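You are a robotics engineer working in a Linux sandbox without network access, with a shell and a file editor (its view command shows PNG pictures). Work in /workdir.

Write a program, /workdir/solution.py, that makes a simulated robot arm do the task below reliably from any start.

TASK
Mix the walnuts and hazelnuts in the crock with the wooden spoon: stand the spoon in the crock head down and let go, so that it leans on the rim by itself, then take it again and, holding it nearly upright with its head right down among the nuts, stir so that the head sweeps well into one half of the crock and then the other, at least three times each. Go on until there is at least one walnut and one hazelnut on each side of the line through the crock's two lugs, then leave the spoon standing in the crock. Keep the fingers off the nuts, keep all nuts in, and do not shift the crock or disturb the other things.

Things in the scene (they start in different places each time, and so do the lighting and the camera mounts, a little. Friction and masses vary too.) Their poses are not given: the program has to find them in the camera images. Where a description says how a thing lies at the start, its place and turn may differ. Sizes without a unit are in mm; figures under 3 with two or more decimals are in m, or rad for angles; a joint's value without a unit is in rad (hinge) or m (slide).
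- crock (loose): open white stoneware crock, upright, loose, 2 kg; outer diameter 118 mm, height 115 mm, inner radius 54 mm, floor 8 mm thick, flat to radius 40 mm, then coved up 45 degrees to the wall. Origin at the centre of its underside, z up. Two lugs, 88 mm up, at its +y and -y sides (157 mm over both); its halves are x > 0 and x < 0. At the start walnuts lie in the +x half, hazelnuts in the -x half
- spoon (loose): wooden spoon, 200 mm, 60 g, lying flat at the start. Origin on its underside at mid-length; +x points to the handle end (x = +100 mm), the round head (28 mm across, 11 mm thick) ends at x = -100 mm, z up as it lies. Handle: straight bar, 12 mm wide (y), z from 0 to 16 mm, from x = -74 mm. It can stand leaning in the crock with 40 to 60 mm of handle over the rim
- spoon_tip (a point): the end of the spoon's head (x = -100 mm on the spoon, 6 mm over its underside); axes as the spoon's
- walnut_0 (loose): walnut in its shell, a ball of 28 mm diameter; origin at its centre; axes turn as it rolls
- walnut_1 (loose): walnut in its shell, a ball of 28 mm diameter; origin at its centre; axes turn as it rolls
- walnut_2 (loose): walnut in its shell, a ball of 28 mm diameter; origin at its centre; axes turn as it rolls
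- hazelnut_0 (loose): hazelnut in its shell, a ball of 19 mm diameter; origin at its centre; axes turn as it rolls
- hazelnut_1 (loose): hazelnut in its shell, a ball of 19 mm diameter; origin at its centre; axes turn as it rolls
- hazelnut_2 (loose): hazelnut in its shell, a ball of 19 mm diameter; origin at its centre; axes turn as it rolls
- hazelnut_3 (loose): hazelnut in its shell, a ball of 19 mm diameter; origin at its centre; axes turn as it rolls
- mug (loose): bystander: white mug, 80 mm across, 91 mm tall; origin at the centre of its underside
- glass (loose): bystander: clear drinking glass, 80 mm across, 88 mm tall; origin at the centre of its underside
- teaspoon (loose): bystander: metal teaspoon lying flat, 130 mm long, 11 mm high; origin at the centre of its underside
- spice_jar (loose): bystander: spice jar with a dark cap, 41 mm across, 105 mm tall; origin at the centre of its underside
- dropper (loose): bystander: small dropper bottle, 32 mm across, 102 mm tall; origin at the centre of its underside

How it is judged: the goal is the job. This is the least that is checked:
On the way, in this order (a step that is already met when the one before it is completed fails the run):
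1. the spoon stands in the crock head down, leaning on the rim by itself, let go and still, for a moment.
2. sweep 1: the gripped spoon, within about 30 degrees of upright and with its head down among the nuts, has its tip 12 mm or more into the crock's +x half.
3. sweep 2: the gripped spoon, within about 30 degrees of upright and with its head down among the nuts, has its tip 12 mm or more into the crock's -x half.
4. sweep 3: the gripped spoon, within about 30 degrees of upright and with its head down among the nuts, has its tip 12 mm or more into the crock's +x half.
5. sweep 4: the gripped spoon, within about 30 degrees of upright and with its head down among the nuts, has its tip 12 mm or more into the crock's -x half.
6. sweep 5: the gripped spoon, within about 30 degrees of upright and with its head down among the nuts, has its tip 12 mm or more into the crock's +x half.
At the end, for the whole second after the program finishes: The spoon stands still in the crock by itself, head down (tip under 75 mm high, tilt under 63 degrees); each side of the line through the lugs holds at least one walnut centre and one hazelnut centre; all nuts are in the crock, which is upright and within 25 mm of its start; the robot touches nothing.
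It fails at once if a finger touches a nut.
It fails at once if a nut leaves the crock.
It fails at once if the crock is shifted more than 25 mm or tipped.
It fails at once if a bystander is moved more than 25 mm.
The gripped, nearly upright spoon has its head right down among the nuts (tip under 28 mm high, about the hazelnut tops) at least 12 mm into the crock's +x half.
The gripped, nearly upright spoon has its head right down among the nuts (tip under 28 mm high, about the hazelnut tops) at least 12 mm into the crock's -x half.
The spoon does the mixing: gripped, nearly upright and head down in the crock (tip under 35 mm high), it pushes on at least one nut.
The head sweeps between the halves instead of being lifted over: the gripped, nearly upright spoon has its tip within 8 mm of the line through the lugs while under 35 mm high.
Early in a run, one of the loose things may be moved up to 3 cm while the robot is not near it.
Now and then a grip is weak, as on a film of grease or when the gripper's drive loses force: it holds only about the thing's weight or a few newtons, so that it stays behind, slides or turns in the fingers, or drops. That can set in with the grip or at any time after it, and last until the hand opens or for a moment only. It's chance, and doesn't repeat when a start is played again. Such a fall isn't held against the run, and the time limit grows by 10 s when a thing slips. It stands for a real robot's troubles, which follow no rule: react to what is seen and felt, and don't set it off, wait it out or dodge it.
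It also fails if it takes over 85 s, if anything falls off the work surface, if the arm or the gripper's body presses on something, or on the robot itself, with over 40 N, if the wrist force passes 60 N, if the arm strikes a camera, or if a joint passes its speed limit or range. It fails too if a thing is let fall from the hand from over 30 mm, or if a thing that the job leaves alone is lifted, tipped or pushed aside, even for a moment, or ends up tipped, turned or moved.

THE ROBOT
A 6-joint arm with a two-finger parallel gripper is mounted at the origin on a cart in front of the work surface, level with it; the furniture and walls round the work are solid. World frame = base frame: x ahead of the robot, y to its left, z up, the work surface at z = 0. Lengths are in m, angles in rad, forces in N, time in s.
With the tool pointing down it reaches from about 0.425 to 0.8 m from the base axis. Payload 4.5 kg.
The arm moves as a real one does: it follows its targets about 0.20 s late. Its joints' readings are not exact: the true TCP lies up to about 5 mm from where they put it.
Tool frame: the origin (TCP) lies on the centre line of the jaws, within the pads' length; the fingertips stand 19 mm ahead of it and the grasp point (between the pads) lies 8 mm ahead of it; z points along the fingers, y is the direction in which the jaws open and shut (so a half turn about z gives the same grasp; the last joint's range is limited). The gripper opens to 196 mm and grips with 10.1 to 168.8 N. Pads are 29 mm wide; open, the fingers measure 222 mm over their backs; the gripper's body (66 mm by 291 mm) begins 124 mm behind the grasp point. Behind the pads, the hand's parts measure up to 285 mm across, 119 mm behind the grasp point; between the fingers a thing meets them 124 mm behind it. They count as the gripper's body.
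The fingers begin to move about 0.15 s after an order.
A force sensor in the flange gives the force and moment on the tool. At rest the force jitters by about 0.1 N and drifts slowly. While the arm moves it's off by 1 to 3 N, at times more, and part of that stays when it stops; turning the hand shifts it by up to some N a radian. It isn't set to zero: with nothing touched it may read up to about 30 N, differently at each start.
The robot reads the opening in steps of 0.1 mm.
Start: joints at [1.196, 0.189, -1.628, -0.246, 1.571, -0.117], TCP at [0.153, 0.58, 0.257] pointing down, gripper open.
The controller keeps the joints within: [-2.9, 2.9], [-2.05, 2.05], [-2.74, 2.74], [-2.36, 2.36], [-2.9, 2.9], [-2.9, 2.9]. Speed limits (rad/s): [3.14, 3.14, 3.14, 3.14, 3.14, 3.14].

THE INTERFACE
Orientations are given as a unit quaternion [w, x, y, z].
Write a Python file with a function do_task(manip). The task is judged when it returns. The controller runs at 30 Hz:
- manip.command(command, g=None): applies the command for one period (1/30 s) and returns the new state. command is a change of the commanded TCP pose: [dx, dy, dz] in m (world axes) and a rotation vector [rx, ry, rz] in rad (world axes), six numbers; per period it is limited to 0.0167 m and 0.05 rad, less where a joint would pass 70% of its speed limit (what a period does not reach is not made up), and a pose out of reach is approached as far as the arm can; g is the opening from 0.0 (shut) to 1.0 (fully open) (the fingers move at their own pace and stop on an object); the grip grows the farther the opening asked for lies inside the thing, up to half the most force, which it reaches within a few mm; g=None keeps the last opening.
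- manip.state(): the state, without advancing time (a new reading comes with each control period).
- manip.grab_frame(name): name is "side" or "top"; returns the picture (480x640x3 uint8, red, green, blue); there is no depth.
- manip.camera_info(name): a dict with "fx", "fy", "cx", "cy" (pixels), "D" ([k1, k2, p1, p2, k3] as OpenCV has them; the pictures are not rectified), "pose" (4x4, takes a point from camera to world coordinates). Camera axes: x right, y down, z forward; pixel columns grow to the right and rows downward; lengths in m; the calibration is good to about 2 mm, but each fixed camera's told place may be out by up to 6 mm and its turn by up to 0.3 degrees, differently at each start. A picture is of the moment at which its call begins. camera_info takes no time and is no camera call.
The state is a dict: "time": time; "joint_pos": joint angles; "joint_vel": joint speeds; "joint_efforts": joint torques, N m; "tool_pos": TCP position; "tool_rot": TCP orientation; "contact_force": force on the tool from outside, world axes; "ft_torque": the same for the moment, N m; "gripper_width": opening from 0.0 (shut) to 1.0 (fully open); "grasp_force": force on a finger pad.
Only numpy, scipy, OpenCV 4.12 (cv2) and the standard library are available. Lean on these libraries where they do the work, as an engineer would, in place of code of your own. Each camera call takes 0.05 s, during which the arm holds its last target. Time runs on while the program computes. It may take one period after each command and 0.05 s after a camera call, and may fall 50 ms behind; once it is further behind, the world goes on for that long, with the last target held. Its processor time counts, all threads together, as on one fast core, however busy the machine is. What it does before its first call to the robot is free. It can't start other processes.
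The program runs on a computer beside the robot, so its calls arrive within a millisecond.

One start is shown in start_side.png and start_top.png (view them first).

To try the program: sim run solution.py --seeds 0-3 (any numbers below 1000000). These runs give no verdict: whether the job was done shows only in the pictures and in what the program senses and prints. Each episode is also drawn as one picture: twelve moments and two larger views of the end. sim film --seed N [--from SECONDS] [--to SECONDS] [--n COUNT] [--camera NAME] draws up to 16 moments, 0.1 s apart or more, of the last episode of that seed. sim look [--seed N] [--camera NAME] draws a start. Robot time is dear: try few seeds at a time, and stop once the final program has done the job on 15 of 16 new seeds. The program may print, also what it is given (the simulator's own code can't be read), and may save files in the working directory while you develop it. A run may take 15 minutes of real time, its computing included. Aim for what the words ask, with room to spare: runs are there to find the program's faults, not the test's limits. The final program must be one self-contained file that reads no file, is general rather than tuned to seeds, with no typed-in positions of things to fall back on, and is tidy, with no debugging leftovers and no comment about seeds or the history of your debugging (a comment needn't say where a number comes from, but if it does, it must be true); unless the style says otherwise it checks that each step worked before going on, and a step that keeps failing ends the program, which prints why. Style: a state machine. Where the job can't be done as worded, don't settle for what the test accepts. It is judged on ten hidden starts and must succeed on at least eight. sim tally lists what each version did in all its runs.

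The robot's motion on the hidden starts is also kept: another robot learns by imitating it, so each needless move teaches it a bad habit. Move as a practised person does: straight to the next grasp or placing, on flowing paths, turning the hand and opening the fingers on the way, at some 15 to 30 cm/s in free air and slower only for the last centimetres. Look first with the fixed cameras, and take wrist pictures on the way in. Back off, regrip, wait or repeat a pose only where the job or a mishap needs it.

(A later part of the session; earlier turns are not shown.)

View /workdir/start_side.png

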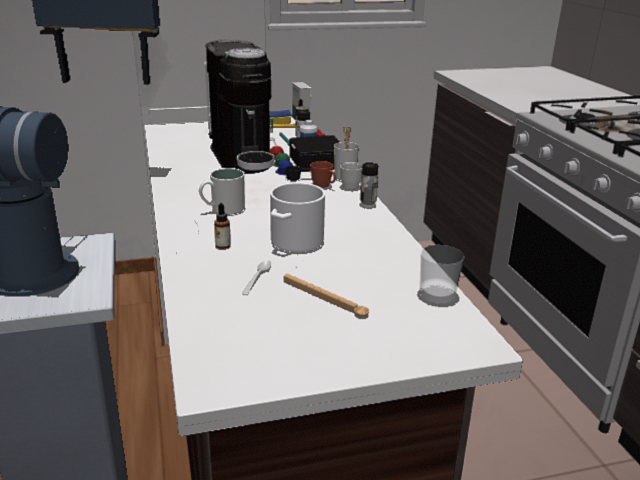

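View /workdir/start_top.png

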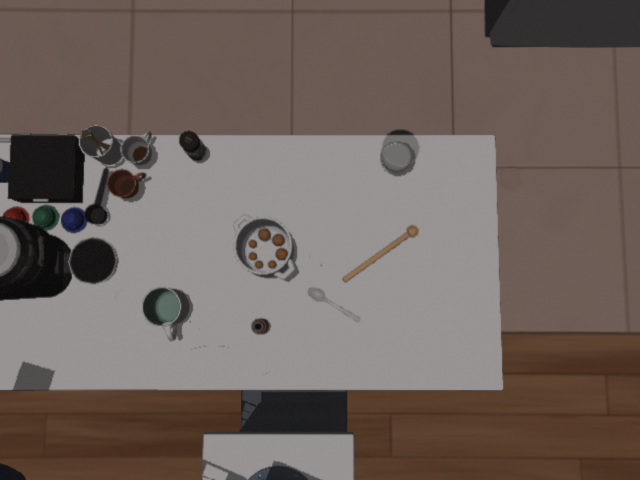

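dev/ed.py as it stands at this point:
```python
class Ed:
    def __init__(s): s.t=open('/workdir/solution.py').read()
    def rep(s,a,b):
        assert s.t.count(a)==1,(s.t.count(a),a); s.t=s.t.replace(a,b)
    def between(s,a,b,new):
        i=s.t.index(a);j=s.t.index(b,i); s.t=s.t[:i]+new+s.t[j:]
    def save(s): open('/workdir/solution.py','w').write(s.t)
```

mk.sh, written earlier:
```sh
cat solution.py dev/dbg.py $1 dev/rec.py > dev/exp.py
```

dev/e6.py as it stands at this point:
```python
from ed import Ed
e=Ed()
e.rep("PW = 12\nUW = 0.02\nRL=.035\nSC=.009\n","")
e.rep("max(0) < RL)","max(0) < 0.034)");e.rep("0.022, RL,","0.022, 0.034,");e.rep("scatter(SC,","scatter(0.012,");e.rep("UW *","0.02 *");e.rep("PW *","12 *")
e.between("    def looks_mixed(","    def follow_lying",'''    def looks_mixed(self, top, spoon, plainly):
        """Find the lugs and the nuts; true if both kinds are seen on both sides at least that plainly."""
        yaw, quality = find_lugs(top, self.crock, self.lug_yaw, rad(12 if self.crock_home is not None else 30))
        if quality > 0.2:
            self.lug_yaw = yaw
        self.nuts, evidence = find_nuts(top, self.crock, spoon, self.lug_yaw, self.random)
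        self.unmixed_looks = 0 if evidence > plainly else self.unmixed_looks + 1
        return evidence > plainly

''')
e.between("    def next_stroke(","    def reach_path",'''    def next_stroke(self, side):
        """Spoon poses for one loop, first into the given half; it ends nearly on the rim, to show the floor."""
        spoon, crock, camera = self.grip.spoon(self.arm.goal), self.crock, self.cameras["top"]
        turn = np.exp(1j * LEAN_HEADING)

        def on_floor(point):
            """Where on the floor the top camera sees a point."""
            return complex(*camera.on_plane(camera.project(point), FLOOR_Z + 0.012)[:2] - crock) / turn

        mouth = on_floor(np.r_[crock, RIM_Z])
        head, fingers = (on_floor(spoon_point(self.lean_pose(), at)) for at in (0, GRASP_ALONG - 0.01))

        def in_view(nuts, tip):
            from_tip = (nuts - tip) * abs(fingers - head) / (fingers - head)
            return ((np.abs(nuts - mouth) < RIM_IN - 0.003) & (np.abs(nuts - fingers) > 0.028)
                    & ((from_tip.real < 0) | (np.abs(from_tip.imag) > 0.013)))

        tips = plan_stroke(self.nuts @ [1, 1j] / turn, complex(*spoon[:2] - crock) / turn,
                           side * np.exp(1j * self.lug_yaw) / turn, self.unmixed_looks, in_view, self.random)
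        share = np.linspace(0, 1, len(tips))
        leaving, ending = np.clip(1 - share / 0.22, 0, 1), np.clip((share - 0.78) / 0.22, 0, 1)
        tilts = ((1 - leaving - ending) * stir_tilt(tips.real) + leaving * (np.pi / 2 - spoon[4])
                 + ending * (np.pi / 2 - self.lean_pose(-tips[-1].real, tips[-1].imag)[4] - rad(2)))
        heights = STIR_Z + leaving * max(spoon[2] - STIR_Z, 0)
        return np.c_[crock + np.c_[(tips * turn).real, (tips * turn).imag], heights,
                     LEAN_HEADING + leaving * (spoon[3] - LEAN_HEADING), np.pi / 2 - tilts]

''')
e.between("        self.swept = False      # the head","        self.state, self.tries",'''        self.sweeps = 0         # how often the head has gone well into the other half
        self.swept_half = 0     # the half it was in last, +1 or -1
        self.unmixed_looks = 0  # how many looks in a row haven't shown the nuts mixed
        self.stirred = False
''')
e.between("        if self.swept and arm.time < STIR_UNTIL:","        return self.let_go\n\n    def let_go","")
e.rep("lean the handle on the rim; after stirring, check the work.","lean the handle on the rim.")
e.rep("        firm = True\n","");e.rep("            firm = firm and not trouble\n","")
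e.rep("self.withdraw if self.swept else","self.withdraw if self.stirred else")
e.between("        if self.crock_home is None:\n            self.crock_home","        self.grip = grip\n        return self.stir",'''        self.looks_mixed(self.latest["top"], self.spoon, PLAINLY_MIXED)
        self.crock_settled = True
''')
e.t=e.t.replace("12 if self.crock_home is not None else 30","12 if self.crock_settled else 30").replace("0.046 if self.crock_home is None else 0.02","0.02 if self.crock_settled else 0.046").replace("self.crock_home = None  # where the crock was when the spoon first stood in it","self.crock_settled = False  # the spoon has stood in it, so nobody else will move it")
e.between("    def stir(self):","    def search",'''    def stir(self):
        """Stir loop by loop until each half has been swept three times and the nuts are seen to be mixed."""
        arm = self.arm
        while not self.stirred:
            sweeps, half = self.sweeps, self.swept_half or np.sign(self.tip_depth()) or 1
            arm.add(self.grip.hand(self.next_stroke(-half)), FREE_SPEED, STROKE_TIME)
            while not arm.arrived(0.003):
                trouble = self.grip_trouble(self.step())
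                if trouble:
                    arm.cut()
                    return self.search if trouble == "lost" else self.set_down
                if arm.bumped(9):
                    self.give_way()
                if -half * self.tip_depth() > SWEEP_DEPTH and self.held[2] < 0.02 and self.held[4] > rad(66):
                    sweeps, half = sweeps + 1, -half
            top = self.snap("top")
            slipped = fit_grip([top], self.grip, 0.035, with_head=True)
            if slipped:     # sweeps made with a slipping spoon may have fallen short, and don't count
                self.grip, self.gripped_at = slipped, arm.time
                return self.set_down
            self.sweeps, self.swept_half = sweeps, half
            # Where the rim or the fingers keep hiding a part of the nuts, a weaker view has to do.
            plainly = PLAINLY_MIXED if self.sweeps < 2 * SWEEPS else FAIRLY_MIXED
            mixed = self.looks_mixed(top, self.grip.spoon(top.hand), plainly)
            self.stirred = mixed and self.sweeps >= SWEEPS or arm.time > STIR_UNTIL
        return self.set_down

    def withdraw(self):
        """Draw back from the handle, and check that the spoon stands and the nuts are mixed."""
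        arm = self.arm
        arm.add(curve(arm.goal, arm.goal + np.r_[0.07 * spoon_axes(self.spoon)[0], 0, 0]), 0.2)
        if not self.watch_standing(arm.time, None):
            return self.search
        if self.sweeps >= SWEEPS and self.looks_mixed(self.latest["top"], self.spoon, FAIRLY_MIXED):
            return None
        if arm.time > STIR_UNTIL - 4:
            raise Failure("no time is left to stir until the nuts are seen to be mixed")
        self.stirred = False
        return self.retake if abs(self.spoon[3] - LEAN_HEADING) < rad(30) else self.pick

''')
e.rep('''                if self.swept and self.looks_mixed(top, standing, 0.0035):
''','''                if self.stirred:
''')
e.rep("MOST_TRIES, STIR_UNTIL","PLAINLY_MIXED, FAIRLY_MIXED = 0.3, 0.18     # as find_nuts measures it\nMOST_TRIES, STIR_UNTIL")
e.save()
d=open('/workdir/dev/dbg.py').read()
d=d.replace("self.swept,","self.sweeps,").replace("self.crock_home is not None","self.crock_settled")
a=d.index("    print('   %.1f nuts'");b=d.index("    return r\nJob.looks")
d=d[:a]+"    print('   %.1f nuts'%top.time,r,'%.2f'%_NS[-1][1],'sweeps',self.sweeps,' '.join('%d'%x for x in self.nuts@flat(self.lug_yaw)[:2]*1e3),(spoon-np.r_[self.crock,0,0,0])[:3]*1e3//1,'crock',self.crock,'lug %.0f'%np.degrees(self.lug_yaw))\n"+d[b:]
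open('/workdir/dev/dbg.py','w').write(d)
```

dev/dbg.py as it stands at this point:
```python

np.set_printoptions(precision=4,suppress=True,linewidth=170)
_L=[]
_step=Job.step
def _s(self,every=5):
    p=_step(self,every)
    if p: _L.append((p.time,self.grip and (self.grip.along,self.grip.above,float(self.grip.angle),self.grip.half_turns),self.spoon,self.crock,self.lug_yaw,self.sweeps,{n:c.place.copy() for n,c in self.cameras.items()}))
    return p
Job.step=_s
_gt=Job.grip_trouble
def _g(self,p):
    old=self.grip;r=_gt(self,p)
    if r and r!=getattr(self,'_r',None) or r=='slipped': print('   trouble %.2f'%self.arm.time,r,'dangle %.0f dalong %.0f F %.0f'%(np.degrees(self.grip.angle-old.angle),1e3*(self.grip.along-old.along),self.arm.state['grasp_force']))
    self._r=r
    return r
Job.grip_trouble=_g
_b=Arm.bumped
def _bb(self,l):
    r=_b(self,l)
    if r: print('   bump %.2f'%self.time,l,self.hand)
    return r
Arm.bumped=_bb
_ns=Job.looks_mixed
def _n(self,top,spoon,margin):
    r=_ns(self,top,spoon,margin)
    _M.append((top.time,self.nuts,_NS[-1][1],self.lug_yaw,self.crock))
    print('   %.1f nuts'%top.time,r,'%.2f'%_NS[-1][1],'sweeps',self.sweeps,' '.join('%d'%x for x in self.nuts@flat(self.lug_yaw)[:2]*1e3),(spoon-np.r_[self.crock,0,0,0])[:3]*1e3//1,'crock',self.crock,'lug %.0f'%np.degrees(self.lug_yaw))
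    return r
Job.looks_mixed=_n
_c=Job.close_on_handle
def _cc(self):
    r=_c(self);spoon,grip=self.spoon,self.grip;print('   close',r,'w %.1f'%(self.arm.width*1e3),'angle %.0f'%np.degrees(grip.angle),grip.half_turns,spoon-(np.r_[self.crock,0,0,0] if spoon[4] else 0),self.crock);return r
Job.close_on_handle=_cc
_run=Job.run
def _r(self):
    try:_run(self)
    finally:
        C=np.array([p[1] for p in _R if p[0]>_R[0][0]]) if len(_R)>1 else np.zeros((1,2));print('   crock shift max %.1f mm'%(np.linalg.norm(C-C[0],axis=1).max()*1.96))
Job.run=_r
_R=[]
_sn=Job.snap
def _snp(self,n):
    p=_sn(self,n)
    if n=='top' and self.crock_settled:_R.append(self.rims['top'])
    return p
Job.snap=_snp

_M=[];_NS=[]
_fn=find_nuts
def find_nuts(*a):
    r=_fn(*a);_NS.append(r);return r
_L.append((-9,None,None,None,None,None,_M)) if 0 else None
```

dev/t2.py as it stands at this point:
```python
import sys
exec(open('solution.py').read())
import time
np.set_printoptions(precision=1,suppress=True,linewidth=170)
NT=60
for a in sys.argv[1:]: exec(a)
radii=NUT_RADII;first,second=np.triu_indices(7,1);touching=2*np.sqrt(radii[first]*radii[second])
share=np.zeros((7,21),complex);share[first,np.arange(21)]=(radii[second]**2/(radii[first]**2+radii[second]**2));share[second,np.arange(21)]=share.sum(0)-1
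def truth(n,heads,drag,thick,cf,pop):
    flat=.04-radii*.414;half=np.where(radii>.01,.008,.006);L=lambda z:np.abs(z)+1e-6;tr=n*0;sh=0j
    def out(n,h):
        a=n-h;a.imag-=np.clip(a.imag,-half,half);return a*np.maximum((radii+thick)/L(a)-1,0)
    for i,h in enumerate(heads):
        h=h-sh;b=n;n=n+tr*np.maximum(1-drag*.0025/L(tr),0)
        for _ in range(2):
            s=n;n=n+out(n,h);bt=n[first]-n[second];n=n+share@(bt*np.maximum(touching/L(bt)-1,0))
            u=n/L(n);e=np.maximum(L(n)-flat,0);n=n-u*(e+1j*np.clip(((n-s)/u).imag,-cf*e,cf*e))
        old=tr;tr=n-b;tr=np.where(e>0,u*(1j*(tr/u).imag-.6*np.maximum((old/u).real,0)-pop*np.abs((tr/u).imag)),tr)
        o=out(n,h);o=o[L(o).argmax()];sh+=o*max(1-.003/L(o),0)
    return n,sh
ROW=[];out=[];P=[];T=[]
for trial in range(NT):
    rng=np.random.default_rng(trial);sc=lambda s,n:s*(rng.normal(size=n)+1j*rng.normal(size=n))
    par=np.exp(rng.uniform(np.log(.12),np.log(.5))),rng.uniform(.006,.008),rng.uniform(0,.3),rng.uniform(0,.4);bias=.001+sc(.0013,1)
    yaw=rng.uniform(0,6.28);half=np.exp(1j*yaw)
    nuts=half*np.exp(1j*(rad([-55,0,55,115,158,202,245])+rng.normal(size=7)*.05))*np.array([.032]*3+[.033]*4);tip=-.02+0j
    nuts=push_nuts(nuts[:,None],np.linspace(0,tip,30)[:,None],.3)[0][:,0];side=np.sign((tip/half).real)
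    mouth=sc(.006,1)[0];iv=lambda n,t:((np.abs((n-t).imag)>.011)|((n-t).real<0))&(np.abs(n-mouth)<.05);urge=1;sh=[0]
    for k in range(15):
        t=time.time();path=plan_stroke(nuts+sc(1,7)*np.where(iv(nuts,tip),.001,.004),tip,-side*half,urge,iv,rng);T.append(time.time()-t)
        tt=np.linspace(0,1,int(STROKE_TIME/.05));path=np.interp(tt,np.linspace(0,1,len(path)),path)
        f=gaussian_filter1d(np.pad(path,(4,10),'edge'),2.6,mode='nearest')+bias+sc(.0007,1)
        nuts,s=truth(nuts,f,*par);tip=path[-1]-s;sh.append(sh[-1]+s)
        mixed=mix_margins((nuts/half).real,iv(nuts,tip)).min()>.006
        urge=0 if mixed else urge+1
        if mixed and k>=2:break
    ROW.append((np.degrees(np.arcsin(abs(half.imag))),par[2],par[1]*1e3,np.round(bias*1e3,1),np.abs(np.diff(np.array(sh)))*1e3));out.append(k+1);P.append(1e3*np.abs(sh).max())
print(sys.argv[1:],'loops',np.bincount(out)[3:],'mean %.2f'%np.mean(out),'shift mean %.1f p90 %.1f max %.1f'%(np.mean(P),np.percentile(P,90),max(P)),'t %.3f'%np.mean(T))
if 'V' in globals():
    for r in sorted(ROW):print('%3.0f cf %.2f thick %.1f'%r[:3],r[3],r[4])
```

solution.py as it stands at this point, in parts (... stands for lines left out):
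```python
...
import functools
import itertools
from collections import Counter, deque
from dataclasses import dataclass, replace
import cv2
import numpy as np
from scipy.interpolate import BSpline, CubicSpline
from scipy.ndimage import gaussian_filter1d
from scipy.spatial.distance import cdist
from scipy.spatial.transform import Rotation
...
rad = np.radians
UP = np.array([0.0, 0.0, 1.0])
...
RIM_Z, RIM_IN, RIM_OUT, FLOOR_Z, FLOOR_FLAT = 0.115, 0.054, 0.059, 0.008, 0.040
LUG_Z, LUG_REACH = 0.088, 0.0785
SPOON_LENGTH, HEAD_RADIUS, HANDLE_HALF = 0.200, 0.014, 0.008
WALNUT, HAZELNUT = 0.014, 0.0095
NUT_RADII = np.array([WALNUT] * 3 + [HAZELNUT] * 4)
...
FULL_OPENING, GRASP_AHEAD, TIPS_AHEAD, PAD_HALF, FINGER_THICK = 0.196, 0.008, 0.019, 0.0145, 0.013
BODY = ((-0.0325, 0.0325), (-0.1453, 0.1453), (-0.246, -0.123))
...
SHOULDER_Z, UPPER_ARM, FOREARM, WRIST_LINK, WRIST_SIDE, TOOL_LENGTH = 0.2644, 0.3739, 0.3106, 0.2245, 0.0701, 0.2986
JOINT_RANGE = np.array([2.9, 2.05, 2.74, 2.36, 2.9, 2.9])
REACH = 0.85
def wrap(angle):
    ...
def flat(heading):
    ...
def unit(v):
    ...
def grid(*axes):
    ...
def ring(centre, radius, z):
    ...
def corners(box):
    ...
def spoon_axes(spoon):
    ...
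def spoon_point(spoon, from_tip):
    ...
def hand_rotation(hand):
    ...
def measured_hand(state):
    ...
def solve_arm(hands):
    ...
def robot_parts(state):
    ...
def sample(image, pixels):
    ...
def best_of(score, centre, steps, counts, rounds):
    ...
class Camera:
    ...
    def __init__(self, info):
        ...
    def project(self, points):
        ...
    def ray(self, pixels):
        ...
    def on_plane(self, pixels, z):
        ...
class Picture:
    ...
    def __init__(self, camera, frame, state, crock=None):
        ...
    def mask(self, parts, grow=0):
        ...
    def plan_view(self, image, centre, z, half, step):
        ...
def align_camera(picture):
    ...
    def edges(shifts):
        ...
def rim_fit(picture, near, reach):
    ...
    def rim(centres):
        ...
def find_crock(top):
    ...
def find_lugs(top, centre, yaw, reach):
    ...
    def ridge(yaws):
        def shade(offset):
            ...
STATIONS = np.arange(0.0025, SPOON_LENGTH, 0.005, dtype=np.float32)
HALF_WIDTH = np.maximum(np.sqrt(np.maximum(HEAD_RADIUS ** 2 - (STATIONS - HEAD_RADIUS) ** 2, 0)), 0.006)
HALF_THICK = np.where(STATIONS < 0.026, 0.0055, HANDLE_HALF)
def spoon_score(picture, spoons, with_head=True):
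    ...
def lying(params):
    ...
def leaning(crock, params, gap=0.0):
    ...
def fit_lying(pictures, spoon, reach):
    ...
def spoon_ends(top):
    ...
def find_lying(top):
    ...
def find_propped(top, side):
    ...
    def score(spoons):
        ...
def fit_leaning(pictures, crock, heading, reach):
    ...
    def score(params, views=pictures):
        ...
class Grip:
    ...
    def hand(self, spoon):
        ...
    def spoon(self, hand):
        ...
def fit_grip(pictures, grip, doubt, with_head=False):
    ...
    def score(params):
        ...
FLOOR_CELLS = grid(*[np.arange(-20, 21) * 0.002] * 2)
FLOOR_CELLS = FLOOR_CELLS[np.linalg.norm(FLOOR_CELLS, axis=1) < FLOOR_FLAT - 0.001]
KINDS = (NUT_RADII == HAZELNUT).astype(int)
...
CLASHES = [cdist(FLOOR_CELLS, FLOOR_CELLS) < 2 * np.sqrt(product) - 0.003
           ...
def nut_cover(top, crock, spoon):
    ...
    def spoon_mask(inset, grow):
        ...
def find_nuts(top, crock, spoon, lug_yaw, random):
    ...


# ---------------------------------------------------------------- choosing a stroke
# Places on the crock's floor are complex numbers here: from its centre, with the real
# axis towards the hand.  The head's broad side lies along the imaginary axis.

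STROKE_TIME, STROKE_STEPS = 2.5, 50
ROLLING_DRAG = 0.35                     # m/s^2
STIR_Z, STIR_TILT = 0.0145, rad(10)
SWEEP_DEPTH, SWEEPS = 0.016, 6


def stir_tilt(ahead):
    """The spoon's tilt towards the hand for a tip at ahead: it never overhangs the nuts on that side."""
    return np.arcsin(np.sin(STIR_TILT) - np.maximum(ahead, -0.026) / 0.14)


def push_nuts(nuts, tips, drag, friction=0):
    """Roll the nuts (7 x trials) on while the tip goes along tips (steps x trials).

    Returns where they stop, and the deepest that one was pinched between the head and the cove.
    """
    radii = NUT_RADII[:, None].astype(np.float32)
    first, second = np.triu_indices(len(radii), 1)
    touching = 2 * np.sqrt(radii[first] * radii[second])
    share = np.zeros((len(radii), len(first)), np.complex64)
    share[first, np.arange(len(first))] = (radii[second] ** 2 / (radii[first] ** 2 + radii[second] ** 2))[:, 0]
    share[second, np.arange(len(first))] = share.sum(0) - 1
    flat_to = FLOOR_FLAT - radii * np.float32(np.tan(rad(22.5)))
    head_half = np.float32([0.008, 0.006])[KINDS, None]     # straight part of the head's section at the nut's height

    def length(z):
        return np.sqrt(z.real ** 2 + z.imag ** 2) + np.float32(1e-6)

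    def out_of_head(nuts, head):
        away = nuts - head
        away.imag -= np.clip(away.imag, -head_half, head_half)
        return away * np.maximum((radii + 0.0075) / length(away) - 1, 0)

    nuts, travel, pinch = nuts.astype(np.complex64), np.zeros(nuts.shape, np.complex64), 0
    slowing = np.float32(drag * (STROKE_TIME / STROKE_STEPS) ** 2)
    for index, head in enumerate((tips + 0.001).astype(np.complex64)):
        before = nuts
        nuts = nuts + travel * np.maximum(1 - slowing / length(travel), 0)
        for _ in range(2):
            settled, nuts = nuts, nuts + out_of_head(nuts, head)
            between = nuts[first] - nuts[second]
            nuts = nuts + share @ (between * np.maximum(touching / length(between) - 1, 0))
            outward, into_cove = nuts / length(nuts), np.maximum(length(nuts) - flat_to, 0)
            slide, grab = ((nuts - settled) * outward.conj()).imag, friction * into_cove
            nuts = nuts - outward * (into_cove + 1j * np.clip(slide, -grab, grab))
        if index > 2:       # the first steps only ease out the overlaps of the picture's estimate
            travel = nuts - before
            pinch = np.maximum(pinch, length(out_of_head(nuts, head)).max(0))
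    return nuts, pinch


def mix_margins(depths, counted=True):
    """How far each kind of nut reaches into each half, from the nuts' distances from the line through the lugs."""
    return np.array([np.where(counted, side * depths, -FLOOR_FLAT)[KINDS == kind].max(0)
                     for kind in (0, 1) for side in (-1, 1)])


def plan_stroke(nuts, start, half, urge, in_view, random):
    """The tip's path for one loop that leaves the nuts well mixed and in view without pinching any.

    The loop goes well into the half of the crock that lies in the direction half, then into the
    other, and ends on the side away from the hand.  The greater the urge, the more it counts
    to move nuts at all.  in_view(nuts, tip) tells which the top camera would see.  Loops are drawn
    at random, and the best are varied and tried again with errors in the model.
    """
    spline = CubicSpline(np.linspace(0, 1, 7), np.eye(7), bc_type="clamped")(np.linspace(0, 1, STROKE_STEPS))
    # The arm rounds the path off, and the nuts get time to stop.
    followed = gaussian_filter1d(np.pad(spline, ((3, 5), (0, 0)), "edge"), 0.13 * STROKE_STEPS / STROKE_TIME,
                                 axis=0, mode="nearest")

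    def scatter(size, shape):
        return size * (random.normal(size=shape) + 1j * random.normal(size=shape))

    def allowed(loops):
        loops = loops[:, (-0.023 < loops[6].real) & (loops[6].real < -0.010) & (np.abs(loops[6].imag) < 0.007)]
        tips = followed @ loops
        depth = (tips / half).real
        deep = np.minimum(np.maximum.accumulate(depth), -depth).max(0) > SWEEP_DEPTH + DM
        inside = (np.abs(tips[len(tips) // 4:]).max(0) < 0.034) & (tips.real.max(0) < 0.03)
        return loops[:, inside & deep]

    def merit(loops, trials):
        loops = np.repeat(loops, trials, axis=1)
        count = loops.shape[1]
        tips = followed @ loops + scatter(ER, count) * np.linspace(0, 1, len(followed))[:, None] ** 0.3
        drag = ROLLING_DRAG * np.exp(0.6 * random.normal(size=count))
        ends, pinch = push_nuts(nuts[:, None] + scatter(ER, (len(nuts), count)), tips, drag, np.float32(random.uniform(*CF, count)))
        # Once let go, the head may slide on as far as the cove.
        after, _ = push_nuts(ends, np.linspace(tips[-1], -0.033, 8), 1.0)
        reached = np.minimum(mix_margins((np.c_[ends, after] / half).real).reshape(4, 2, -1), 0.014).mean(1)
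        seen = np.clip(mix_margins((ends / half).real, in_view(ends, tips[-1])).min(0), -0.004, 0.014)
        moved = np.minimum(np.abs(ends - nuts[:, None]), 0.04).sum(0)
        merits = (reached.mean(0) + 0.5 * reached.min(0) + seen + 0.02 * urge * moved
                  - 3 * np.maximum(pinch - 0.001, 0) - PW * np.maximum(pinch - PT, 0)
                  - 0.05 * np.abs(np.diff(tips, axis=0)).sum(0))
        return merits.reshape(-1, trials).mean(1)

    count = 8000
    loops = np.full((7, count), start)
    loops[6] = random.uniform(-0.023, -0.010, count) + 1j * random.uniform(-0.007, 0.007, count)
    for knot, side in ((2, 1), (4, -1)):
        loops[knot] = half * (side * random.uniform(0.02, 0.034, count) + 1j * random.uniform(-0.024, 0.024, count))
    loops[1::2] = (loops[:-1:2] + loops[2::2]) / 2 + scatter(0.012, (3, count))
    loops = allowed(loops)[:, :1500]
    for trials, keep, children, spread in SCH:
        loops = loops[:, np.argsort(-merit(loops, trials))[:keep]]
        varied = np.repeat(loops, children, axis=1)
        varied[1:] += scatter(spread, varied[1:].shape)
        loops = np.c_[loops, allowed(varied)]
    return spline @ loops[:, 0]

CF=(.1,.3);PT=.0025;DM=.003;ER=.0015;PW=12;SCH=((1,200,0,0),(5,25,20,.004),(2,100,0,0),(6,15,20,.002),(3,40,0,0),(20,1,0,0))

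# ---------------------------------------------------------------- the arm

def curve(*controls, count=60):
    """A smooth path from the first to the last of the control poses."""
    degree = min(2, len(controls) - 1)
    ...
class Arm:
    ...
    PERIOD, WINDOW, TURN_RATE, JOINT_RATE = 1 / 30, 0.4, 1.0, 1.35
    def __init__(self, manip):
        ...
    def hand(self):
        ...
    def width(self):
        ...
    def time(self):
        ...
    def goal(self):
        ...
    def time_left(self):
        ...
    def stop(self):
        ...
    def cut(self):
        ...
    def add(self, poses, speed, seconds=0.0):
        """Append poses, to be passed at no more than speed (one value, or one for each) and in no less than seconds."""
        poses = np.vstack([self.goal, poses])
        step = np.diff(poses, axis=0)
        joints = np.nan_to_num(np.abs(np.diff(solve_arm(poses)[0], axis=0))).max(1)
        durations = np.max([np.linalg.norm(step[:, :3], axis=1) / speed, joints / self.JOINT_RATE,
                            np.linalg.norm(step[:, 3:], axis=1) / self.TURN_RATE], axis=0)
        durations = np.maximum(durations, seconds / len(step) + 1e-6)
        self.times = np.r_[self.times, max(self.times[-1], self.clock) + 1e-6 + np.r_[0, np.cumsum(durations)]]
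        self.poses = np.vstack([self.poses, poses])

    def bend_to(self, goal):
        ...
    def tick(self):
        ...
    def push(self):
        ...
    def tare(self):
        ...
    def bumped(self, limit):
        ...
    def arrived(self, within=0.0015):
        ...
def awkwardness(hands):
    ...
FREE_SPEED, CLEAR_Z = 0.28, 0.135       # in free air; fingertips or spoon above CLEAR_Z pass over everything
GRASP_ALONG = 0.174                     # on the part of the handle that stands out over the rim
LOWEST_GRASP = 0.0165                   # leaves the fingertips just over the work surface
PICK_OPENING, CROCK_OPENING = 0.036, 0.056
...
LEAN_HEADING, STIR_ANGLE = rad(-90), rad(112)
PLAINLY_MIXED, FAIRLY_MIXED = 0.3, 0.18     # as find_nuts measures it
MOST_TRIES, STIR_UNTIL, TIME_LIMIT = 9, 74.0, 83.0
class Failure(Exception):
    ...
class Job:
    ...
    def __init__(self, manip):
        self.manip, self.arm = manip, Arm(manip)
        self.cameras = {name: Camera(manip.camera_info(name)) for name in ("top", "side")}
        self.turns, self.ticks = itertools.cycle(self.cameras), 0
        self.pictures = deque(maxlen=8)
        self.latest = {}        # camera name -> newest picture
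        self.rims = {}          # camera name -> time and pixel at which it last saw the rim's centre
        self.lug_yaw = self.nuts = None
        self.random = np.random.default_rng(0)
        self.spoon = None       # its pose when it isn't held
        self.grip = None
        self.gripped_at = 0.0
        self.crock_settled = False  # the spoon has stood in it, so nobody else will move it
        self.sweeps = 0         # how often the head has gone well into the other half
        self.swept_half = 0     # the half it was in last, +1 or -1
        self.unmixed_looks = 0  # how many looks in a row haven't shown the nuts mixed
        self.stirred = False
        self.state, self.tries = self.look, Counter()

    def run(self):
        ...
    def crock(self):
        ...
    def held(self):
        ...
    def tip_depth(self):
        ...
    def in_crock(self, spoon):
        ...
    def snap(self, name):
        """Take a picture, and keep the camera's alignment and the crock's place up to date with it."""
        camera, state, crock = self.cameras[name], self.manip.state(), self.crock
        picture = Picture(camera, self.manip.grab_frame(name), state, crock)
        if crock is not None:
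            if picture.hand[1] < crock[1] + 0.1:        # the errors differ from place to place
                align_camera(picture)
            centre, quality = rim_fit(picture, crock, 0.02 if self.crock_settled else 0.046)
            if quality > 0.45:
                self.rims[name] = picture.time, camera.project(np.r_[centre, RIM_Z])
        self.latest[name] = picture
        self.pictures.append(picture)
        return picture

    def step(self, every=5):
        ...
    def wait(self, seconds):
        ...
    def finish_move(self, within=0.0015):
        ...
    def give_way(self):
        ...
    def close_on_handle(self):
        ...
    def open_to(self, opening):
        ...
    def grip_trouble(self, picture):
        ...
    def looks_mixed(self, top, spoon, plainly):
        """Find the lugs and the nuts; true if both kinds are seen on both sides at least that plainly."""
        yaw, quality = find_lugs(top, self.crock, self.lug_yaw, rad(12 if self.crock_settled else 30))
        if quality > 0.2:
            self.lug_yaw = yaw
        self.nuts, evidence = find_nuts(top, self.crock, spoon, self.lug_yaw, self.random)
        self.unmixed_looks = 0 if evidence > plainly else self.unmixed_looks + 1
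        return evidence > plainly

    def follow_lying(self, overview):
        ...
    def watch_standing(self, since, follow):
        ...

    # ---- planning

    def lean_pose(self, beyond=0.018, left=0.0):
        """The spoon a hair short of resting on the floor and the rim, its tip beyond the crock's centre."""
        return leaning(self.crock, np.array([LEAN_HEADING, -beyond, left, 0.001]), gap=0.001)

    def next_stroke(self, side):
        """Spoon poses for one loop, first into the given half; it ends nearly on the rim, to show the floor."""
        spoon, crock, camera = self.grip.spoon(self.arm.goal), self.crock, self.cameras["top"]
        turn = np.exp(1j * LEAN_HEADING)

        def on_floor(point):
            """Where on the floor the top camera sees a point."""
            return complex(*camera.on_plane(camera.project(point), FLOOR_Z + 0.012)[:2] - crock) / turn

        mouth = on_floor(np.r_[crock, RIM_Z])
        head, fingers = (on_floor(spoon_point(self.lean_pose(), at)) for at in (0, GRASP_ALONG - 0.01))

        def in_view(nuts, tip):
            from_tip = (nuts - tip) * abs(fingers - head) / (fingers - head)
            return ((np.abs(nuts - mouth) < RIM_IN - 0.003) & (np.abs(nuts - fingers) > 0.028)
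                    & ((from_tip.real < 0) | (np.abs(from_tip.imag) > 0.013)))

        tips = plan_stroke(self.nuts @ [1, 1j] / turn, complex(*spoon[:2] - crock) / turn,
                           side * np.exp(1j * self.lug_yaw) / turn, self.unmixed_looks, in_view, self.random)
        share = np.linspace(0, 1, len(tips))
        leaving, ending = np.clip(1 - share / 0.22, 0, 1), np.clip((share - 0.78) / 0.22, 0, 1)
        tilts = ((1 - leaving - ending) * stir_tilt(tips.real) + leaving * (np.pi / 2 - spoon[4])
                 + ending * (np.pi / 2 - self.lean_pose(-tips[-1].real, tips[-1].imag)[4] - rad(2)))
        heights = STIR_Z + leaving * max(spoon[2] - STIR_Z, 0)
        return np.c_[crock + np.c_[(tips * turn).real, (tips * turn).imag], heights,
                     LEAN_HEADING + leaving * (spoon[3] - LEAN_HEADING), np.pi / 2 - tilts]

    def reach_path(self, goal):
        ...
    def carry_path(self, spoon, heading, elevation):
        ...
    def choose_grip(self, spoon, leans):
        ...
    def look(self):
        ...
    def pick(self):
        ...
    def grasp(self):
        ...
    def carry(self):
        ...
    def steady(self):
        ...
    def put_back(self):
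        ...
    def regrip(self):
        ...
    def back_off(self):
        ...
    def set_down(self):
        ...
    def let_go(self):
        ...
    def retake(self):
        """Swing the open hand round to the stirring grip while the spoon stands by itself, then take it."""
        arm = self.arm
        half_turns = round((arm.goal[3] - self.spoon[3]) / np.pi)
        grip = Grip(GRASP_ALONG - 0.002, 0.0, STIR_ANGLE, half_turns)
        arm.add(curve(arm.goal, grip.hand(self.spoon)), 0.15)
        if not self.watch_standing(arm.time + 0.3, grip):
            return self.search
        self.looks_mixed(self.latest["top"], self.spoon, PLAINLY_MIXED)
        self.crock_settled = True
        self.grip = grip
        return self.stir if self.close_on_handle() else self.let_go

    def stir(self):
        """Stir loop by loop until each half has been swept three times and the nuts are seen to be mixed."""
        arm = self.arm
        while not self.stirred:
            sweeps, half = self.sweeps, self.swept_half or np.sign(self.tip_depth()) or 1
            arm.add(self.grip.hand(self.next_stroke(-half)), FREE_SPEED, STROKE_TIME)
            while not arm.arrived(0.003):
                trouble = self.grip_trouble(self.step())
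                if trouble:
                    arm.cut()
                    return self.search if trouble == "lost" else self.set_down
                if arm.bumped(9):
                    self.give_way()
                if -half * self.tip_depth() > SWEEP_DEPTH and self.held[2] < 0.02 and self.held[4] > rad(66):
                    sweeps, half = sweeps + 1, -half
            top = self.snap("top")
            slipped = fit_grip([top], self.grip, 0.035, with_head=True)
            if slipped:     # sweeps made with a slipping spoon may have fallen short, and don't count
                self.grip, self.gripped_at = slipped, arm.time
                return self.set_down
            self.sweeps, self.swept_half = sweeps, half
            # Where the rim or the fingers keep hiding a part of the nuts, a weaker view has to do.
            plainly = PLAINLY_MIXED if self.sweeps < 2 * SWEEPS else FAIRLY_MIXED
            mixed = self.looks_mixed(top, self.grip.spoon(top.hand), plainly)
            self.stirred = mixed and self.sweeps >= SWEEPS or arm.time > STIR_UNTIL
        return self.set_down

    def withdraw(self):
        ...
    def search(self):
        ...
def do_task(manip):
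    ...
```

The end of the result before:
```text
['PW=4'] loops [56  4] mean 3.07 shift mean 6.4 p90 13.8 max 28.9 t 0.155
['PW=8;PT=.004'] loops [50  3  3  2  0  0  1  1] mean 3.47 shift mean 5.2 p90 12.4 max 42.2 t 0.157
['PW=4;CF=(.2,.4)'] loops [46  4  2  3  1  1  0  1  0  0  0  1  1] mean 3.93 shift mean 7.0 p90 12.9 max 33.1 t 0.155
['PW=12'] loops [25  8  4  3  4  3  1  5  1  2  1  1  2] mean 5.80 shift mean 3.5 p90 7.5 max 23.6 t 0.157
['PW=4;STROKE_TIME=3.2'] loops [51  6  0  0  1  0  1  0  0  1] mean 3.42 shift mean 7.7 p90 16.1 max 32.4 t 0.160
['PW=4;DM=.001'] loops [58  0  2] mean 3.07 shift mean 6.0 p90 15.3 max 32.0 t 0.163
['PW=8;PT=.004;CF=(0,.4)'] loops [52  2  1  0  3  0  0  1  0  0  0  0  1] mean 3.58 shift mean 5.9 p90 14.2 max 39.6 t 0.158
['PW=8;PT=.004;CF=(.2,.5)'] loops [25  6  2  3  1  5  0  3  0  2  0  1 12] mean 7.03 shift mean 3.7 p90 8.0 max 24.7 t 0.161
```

```bash
cd /workdir && cat > dev/e9.py <<'E'
from ed import Ed
e=Ed()
e.between("CF=(.1,.3)","# ------","\n")
e.rep("SWEEP_DEPTH + DM","SWEEP_DEPTH + 0.003");e.t=e.t.replace("scatter(ER,","scatter(0.0015,")
e.rep("PW * np.maximum(pinch - PT, 0)","6 * np.maximum(pinch - 0.003, 0)")
e.rep("    for trials, keep, children, spread in SCH:","""    for trials, keep, children, spread in ((1, 200, 0, 0), (5, 25, 20, 0.004), (2, 100, 0, 0),
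                                           (6, 15, 20, 0.002), (3, 40, 0, 0), (20, 1, 0, 0)):""")
e.rep("""        ends, pinch = push_nuts(nuts[:, None] + scatter(0.0015, (len(nuts), count)), tips, drag, np.float32(random.uniform(*CF, count)))
""","""        friction = np.float32(random.uniform(0.1, 0.3, count))
        ends, pinch = push_nuts(nuts[:, None] + scatter(0.0015, (len(nuts), count)), tips, drag, friction, drift)
""")
e.rep("drag, friction=0):","drag, friction=0, drift=0j):")
e.rep('''between the head and the cove.
''','''between the head and the cove.
    A pinch counts for more if it would push the crock further the way it has drifted.
''')
e.rep('''            travel = nuts - before
            pinch = np.maximum(pinch, length(out_of_head(nuts, head)).max(0))
''','''            travel, squeeze = nuts - before, out_of_head(nuts, head)
            pinch = np.maximum(pinch, (length(squeeze) + np.maximum((squeeze * further).real, 0)).max(0))
''')
e.rep('''    for index, head in enumerate((tips''','''    further = np.complex64(np.conj(drift) / 0.012)
    for index, head in enumerate((tips''')
e.rep("start, half, urge, in_view","start, half, drift, urge, in_view")
e.rep("ROLLING_DRAG = 0.35","ROLLING_DRAG = 0.4 ")
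e.rep("STIR_Z, STIR_TILT = 0.0145, rad(10)","STIR_Z, STIR_TILT, STIR_SPEED = 0.0145, rad(10), 0.05")
e.rep('''        tips = plan_stroke(self.nuts @ [1, 1j] / turn, complex(*spoon[:2] - crock) / turn,
                           side * np.exp(1j * self.lug_yaw) / turn, self.unmixed_looks, in_view, self.random)
''','''        nuts, start, half, drift = (np.asarray(v)[..., :2] @ [1, 1j] / turn for v in (
            self.nuts, spoon[:2] - crock, side * flat(self.lug_yaw), crock - self.crock_home))
        tips = plan_stroke(nuts, start, half, drift, self.unmixed_looks, in_view, self.random)
''')
e.t=e.t.replace("12 if self.crock_settled else 30","30 if self.crock_home is None else 12").replace("0.02 if self.crock_settled else 0.046","0.046 if self.crock_home is None else 0.02").replace("self.crock_settled = False  # the spoon has stood in it, so nobody else will move it","self.crock_home = None  # where the crock was when the spoon first stood in it")
e.rep("        self.crock_settled = True\n","        if self.crock_home is None:\n            self.crock_home = self.crock\n")
e.rep('''        """Append poses, to be passed at no more than speed (one value, or one for each) and in no less than seconds."""''','''        """Append poses, each reached at no more than speed and in no less than seconds (one value or one each)."""''')
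e.rep("seconds / len(step) + 1e-6","seconds + 1e-6")
e.between("            arm.add(self.grip.hand(self.next_stroke(-half))","                if -half * self.tip_depth()",'''            path = self.next_stroke(-half)
            strides = np.linalg.norm(np.diff(path[:, :2], axis=0, prepend=path[:1, :2]), axis=1)
            arm.add(self.grip.hand(path), FREE_SPEED, np.maximum(strides / STIR_SPEED, STROKE_TIME / STROKE_STEPS))
            while not arm.arrived(0.003):
                trouble = self.grip_trouble(self.step())
                if trouble:
                    arm.cut()
                    return self.search if trouble == "lost" else self.set_down
                if arm.bumped(9):       # a nut is jammed: end the loop across the middle of the floor
                    self.give_way()
                    arm.add(self.grip.hand(curve(self.held, self.view_pose(0.008, 0))), 0.12)
''')
e.rep('''    def next_stroke(''','''    def view_pose(self, beyond, left):
        """The spoon tilted almost on to the rim, so that the top camera sees past the hand."""
        pose = self.lean_pose(beyond, left)
        return np.r_[pose[:2], STIR_Z, pose[3], pose[4] + rad(2)]

    def next_stroke(''')
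e.rep("self.lean_pose(-tips[-1].real, tips[-1].imag)[4] - rad(2)))","self.view_pose(-tips[-1].real, tips[-1].imag)[4]))")
e.rep("; it ends nearly on the rim, to show the floor.","; it ends in a view pose.")
e.save()
d=open('/workdir/dev/dbg.py').read().replace("self.crock_settled","self.crock_home is not None");open('/workdir/dev/dbg.py','w').write(d)
E
cd dev; python3 e9.py; cd ..; sed -i 's/-side\*half,urge/-side*half,sh[-1],urge/' dev/t2.py;  OMP_NUM_THREADS=1 python3 dev/t2.py NT=30; rm data/fr_* data/run_* data/dbg_* data/nut_*; sh mk.sh; sim run dev/exp.py --seeds 8-11 | grep -v "^      [0-9]\|peaks"
```

```text
['NT=30'] loops [25  0  1  0  0  2  0  0  0  0  0  1  1] mean 4.17 shift mean 7.1 p90 18.1 max 20.8 t 0.172
seed 8: ran (37.25 s, 1.03 s of it while the program computed)
  printed:
       close True w 11.5 angle 12 0 [ 0.5629 -0.2859  0.008   0.9384  0.    ] [0.4699 0.0873]
     10.9 s  let_go
     11.4 s  retake
       13.6 nuts False 0.00 sweeps 0 17 11 32 -14 -11 -31 -33 [ 1. 20. 14.] crock [0.4689 0.0851] lug 66
       close True w 11.7 angle 112 0 [ 0.0009  0.0205  0.014  -1.6256  1.0013] [0.4692 0.0851]
     14.2 s  stir
       bump 16.00 9 [ 0.4794  0.0691  0.1839 -1.5722  0.353 ]
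       17.9 nuts False 0.00 sweeps 1 16 0 31 -4 -34 -23 -34 [-4.  8. 14.] crock [0.4717 0.0838] lug 67
       21.9 nuts True 0.30 sweeps 3 33 -32 23 -19 -31 19 0 [ 1. 15. 14.] crock [0.4715 0.0836] lug 67
       26.1 nuts False 0.20 sweeps 5 34 -28 2 -7 8 -34 25 [ 2. 10. 14.] crock [0.4715 0.0838] lug 67
       30.0 nuts False 0.17 sweeps 7 21 -3 -26 -3 30 -36 20 [ 0. 12. 14.] crock [0.4712 0.0833] lug 67
       33.9 nuts True 0.34 sweeps 9 -3 21 -26 28 8 -36 37 [-4. 17. 14.] crock [0.4717 0.0833] lug 67
     33.9 s  set_down
     34.5 s  let_go
     34.8 s  withdraw
       35.8 nuts True 0.57 sweeps 9 21 -4 -26 8 -36 36 31 [-3. 31. 14.] crock [0.4717 0.0836] lug 67
       crock shift max 3.9 mm
    done: the nuts are mixed and the spoon stands in the crock
    log 9959
seed 9: ran (40.93 s, 1.19 s of it while the program computed)
  printed:
       close True w 11.5 angle 12 1 [ 0.6914 -0.1518  0.008  -2.3716  0.    ] [0.6817 0.0387]
       12.3 nuts False 0.00 sweeps 0 0 29 18 -32 -19 -33 -10 [ 5. 22. 12.] crock [0.6798 0.0409] lug 49
       close True w 11.5 angle 112 1 [ 0.0052  0.0223  0.012  -1.6585  0.9969] [0.6803 0.0411]
     12.9 s  stir
       17.1 nuts False 0.00 sweeps 2 2 14 -20 -35 -26 -33 -13 [-2. 21. 14.] crock [0.6805 0.0406] lug 47
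       21.4 nuts False 0.00 sweeps 4 -4 21 -27 -22 -36 -31 1 [ 1. 18. 14.] crock [0.6803 0.0416] lug 48
       25.4 nuts False 0.00 sweeps 6 -27 -5 -38 2 7 -28 -17 [-1. 17. 14.] crock [0.6788 0.0416] lug 48
       29.2 nuts False 0.25 sweeps 8 -2 26 -33 35 8 -10 -21 [-4. 16. 14.] crock [0.6805 0.0414] lug 48
       33.6 nuts False 0.13 sweeps 10 -16 4 31 33 5 -27 -35 [ 2. 11. 14.] crock [0.6806 0.0419] lug 48
       37.4 nuts True 0.19 sweeps 12 -16 4 31 -24 36 -33 5 [ 6. 15. 14.] crock [0.6794 0.0409] lug 48
     37.4 s  set_down
     37.9 s  let_go
     38.3 s  withdraw
       39.5 nuts True 0.55 sweeps 12 -16 -4 27 6 35 -26 -33 [ 6. 31. 12.] crock [0.6806 0.0411] lug 49
       crock shift max 1.7 mm
    done: the nuts are mixed and the spoon stands in the crock
    log 7256
seed 10: ran (40.66 s, 0.78 s of it while the program computed)
  printed:
       close True w 11.5 angle 12 0 [ 0.5092 -0.2917  0.008   0.0461  0.    ] [ 0.6314 -0.1427]
       trouble 6.15 weak dangle 0 dalong 0 F 24
     12.9 s  pick
     16.8 s  grasp
       close True w 11.5 angle 12 0 [ 0.5121 -0.2857  0.008   0.0194  0.    ] [ 0.6312 -0.1426]
     17.2 s  carry
     19.9 s  set_down
     21.3 s  let_go
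     21.8 s  retake
       23.9 nuts False 0.00 sweeps 0 -14 -16 -36 29 10 33 13 [ 2. 21. 12.] crock [ 0.6315 -0.1425] lug -14
       close True w 11.5 angle 112 0 [ 0.0029  0.0216  0.012  -1.626   1.0028] [ 0.6313 -0.1425]
     24.7 s  stir
       29.0 nuts False 0.00 sweeps 2 -12 -18 -32 15 -2 8 25 [ 4. 14. 14.] crock [ 0.6283 -0.1397] lug -12
       32.9 nuts False 0.00 sweeps 4 -23 -10 17 32 30 0 15 [ 1. 12. 14.] crock [ 0.6278 -0.1397] lug -12
       37.2 nuts True 0.49 sweeps 6 -28 29 8 -6 35 9 27 [ 5. 11. 13.] crock [ 0.6278 -0.1397] lug -11
     37.2 s  set_down
     37.7 s  let_go
     38.1 s  withdraw
       39.1 nuts True 0.44 sweeps 6 29 9 -30 27 -9 8 35 [ 1. 25. 12.] crock [ 0.628  -0.1395] lug -12
       crock shift max 4.4 mm
    done: the nuts are mixed and the spoon stands in the crock
    log 7360
seed 11: ran (32.06 s, 0.82 s of it while the program computed)
  printed:
       close True w 11.5 angle 12 1 [ 0.5203 -0.3184  0.008  -2.9238  0.    ] [ 0.5229 -0.0574]
     10.2 s  let_go
     10.6 s  retake
       12.9 nuts False 0.00 sweeps 0 -29 -20 -17 33 9 32 16 [-1. 37. 12.] crock [ 0.5219 -0.057 ] lug 28
       close True w 11.5 angle 112 1 [-0.0001  0.0375  0.012  -1.5602  0.903 ] [ 0.5217 -0.0568]
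     13.5 s  stir
       18.1 nuts True 0.59 sweeps 1 -30 21 -2 33 29 -14 14 [ 1. 14. 14.] crock [ 0.5244 -0.0555] lug 28
       21.8 nuts True 0.59 sweeps 3 -31 16 -11 24 8 30 -14 [-4. 18. 14.] crock [ 0.5242 -0.0555] lug 28
       25.3 nuts True 0.59 sweeps 5 -31 15 -13 8 -14 24 34 [-3. 14. 14.] crock [ 0.5242 -0.0555] lug 28
       28.9 nuts True 0.59 sweeps 7 -31 15 -13 -15 24 34 8 [-3. 15. 14.] crock [ 0.5242 -0.0553] lug 28
     28.9 s  set_down
     29.4 s  let_go
     29.8 s  withdraw
       30.6 nuts True 0.59 sweeps 7 -30 15 -13 -14 34 28 13 [ 0. 25. 12.] crock [ 0.5244 -0.0558] lug 29
       crock shift max 3.1 mm
    done: the nuts are mixed and the spoon stands in the crock
    log 0422
seed 8 drawn, picture: /workdir/pics/film_53_8.png
seed 9 drawn, picture: /workdir/pics/film_53_9.png
seed 10 drawn, picture: /workdir/pics/film_53_10.png
seed 11 drawn, picture: /workdir/pics/film_53_11.png
4 run
```

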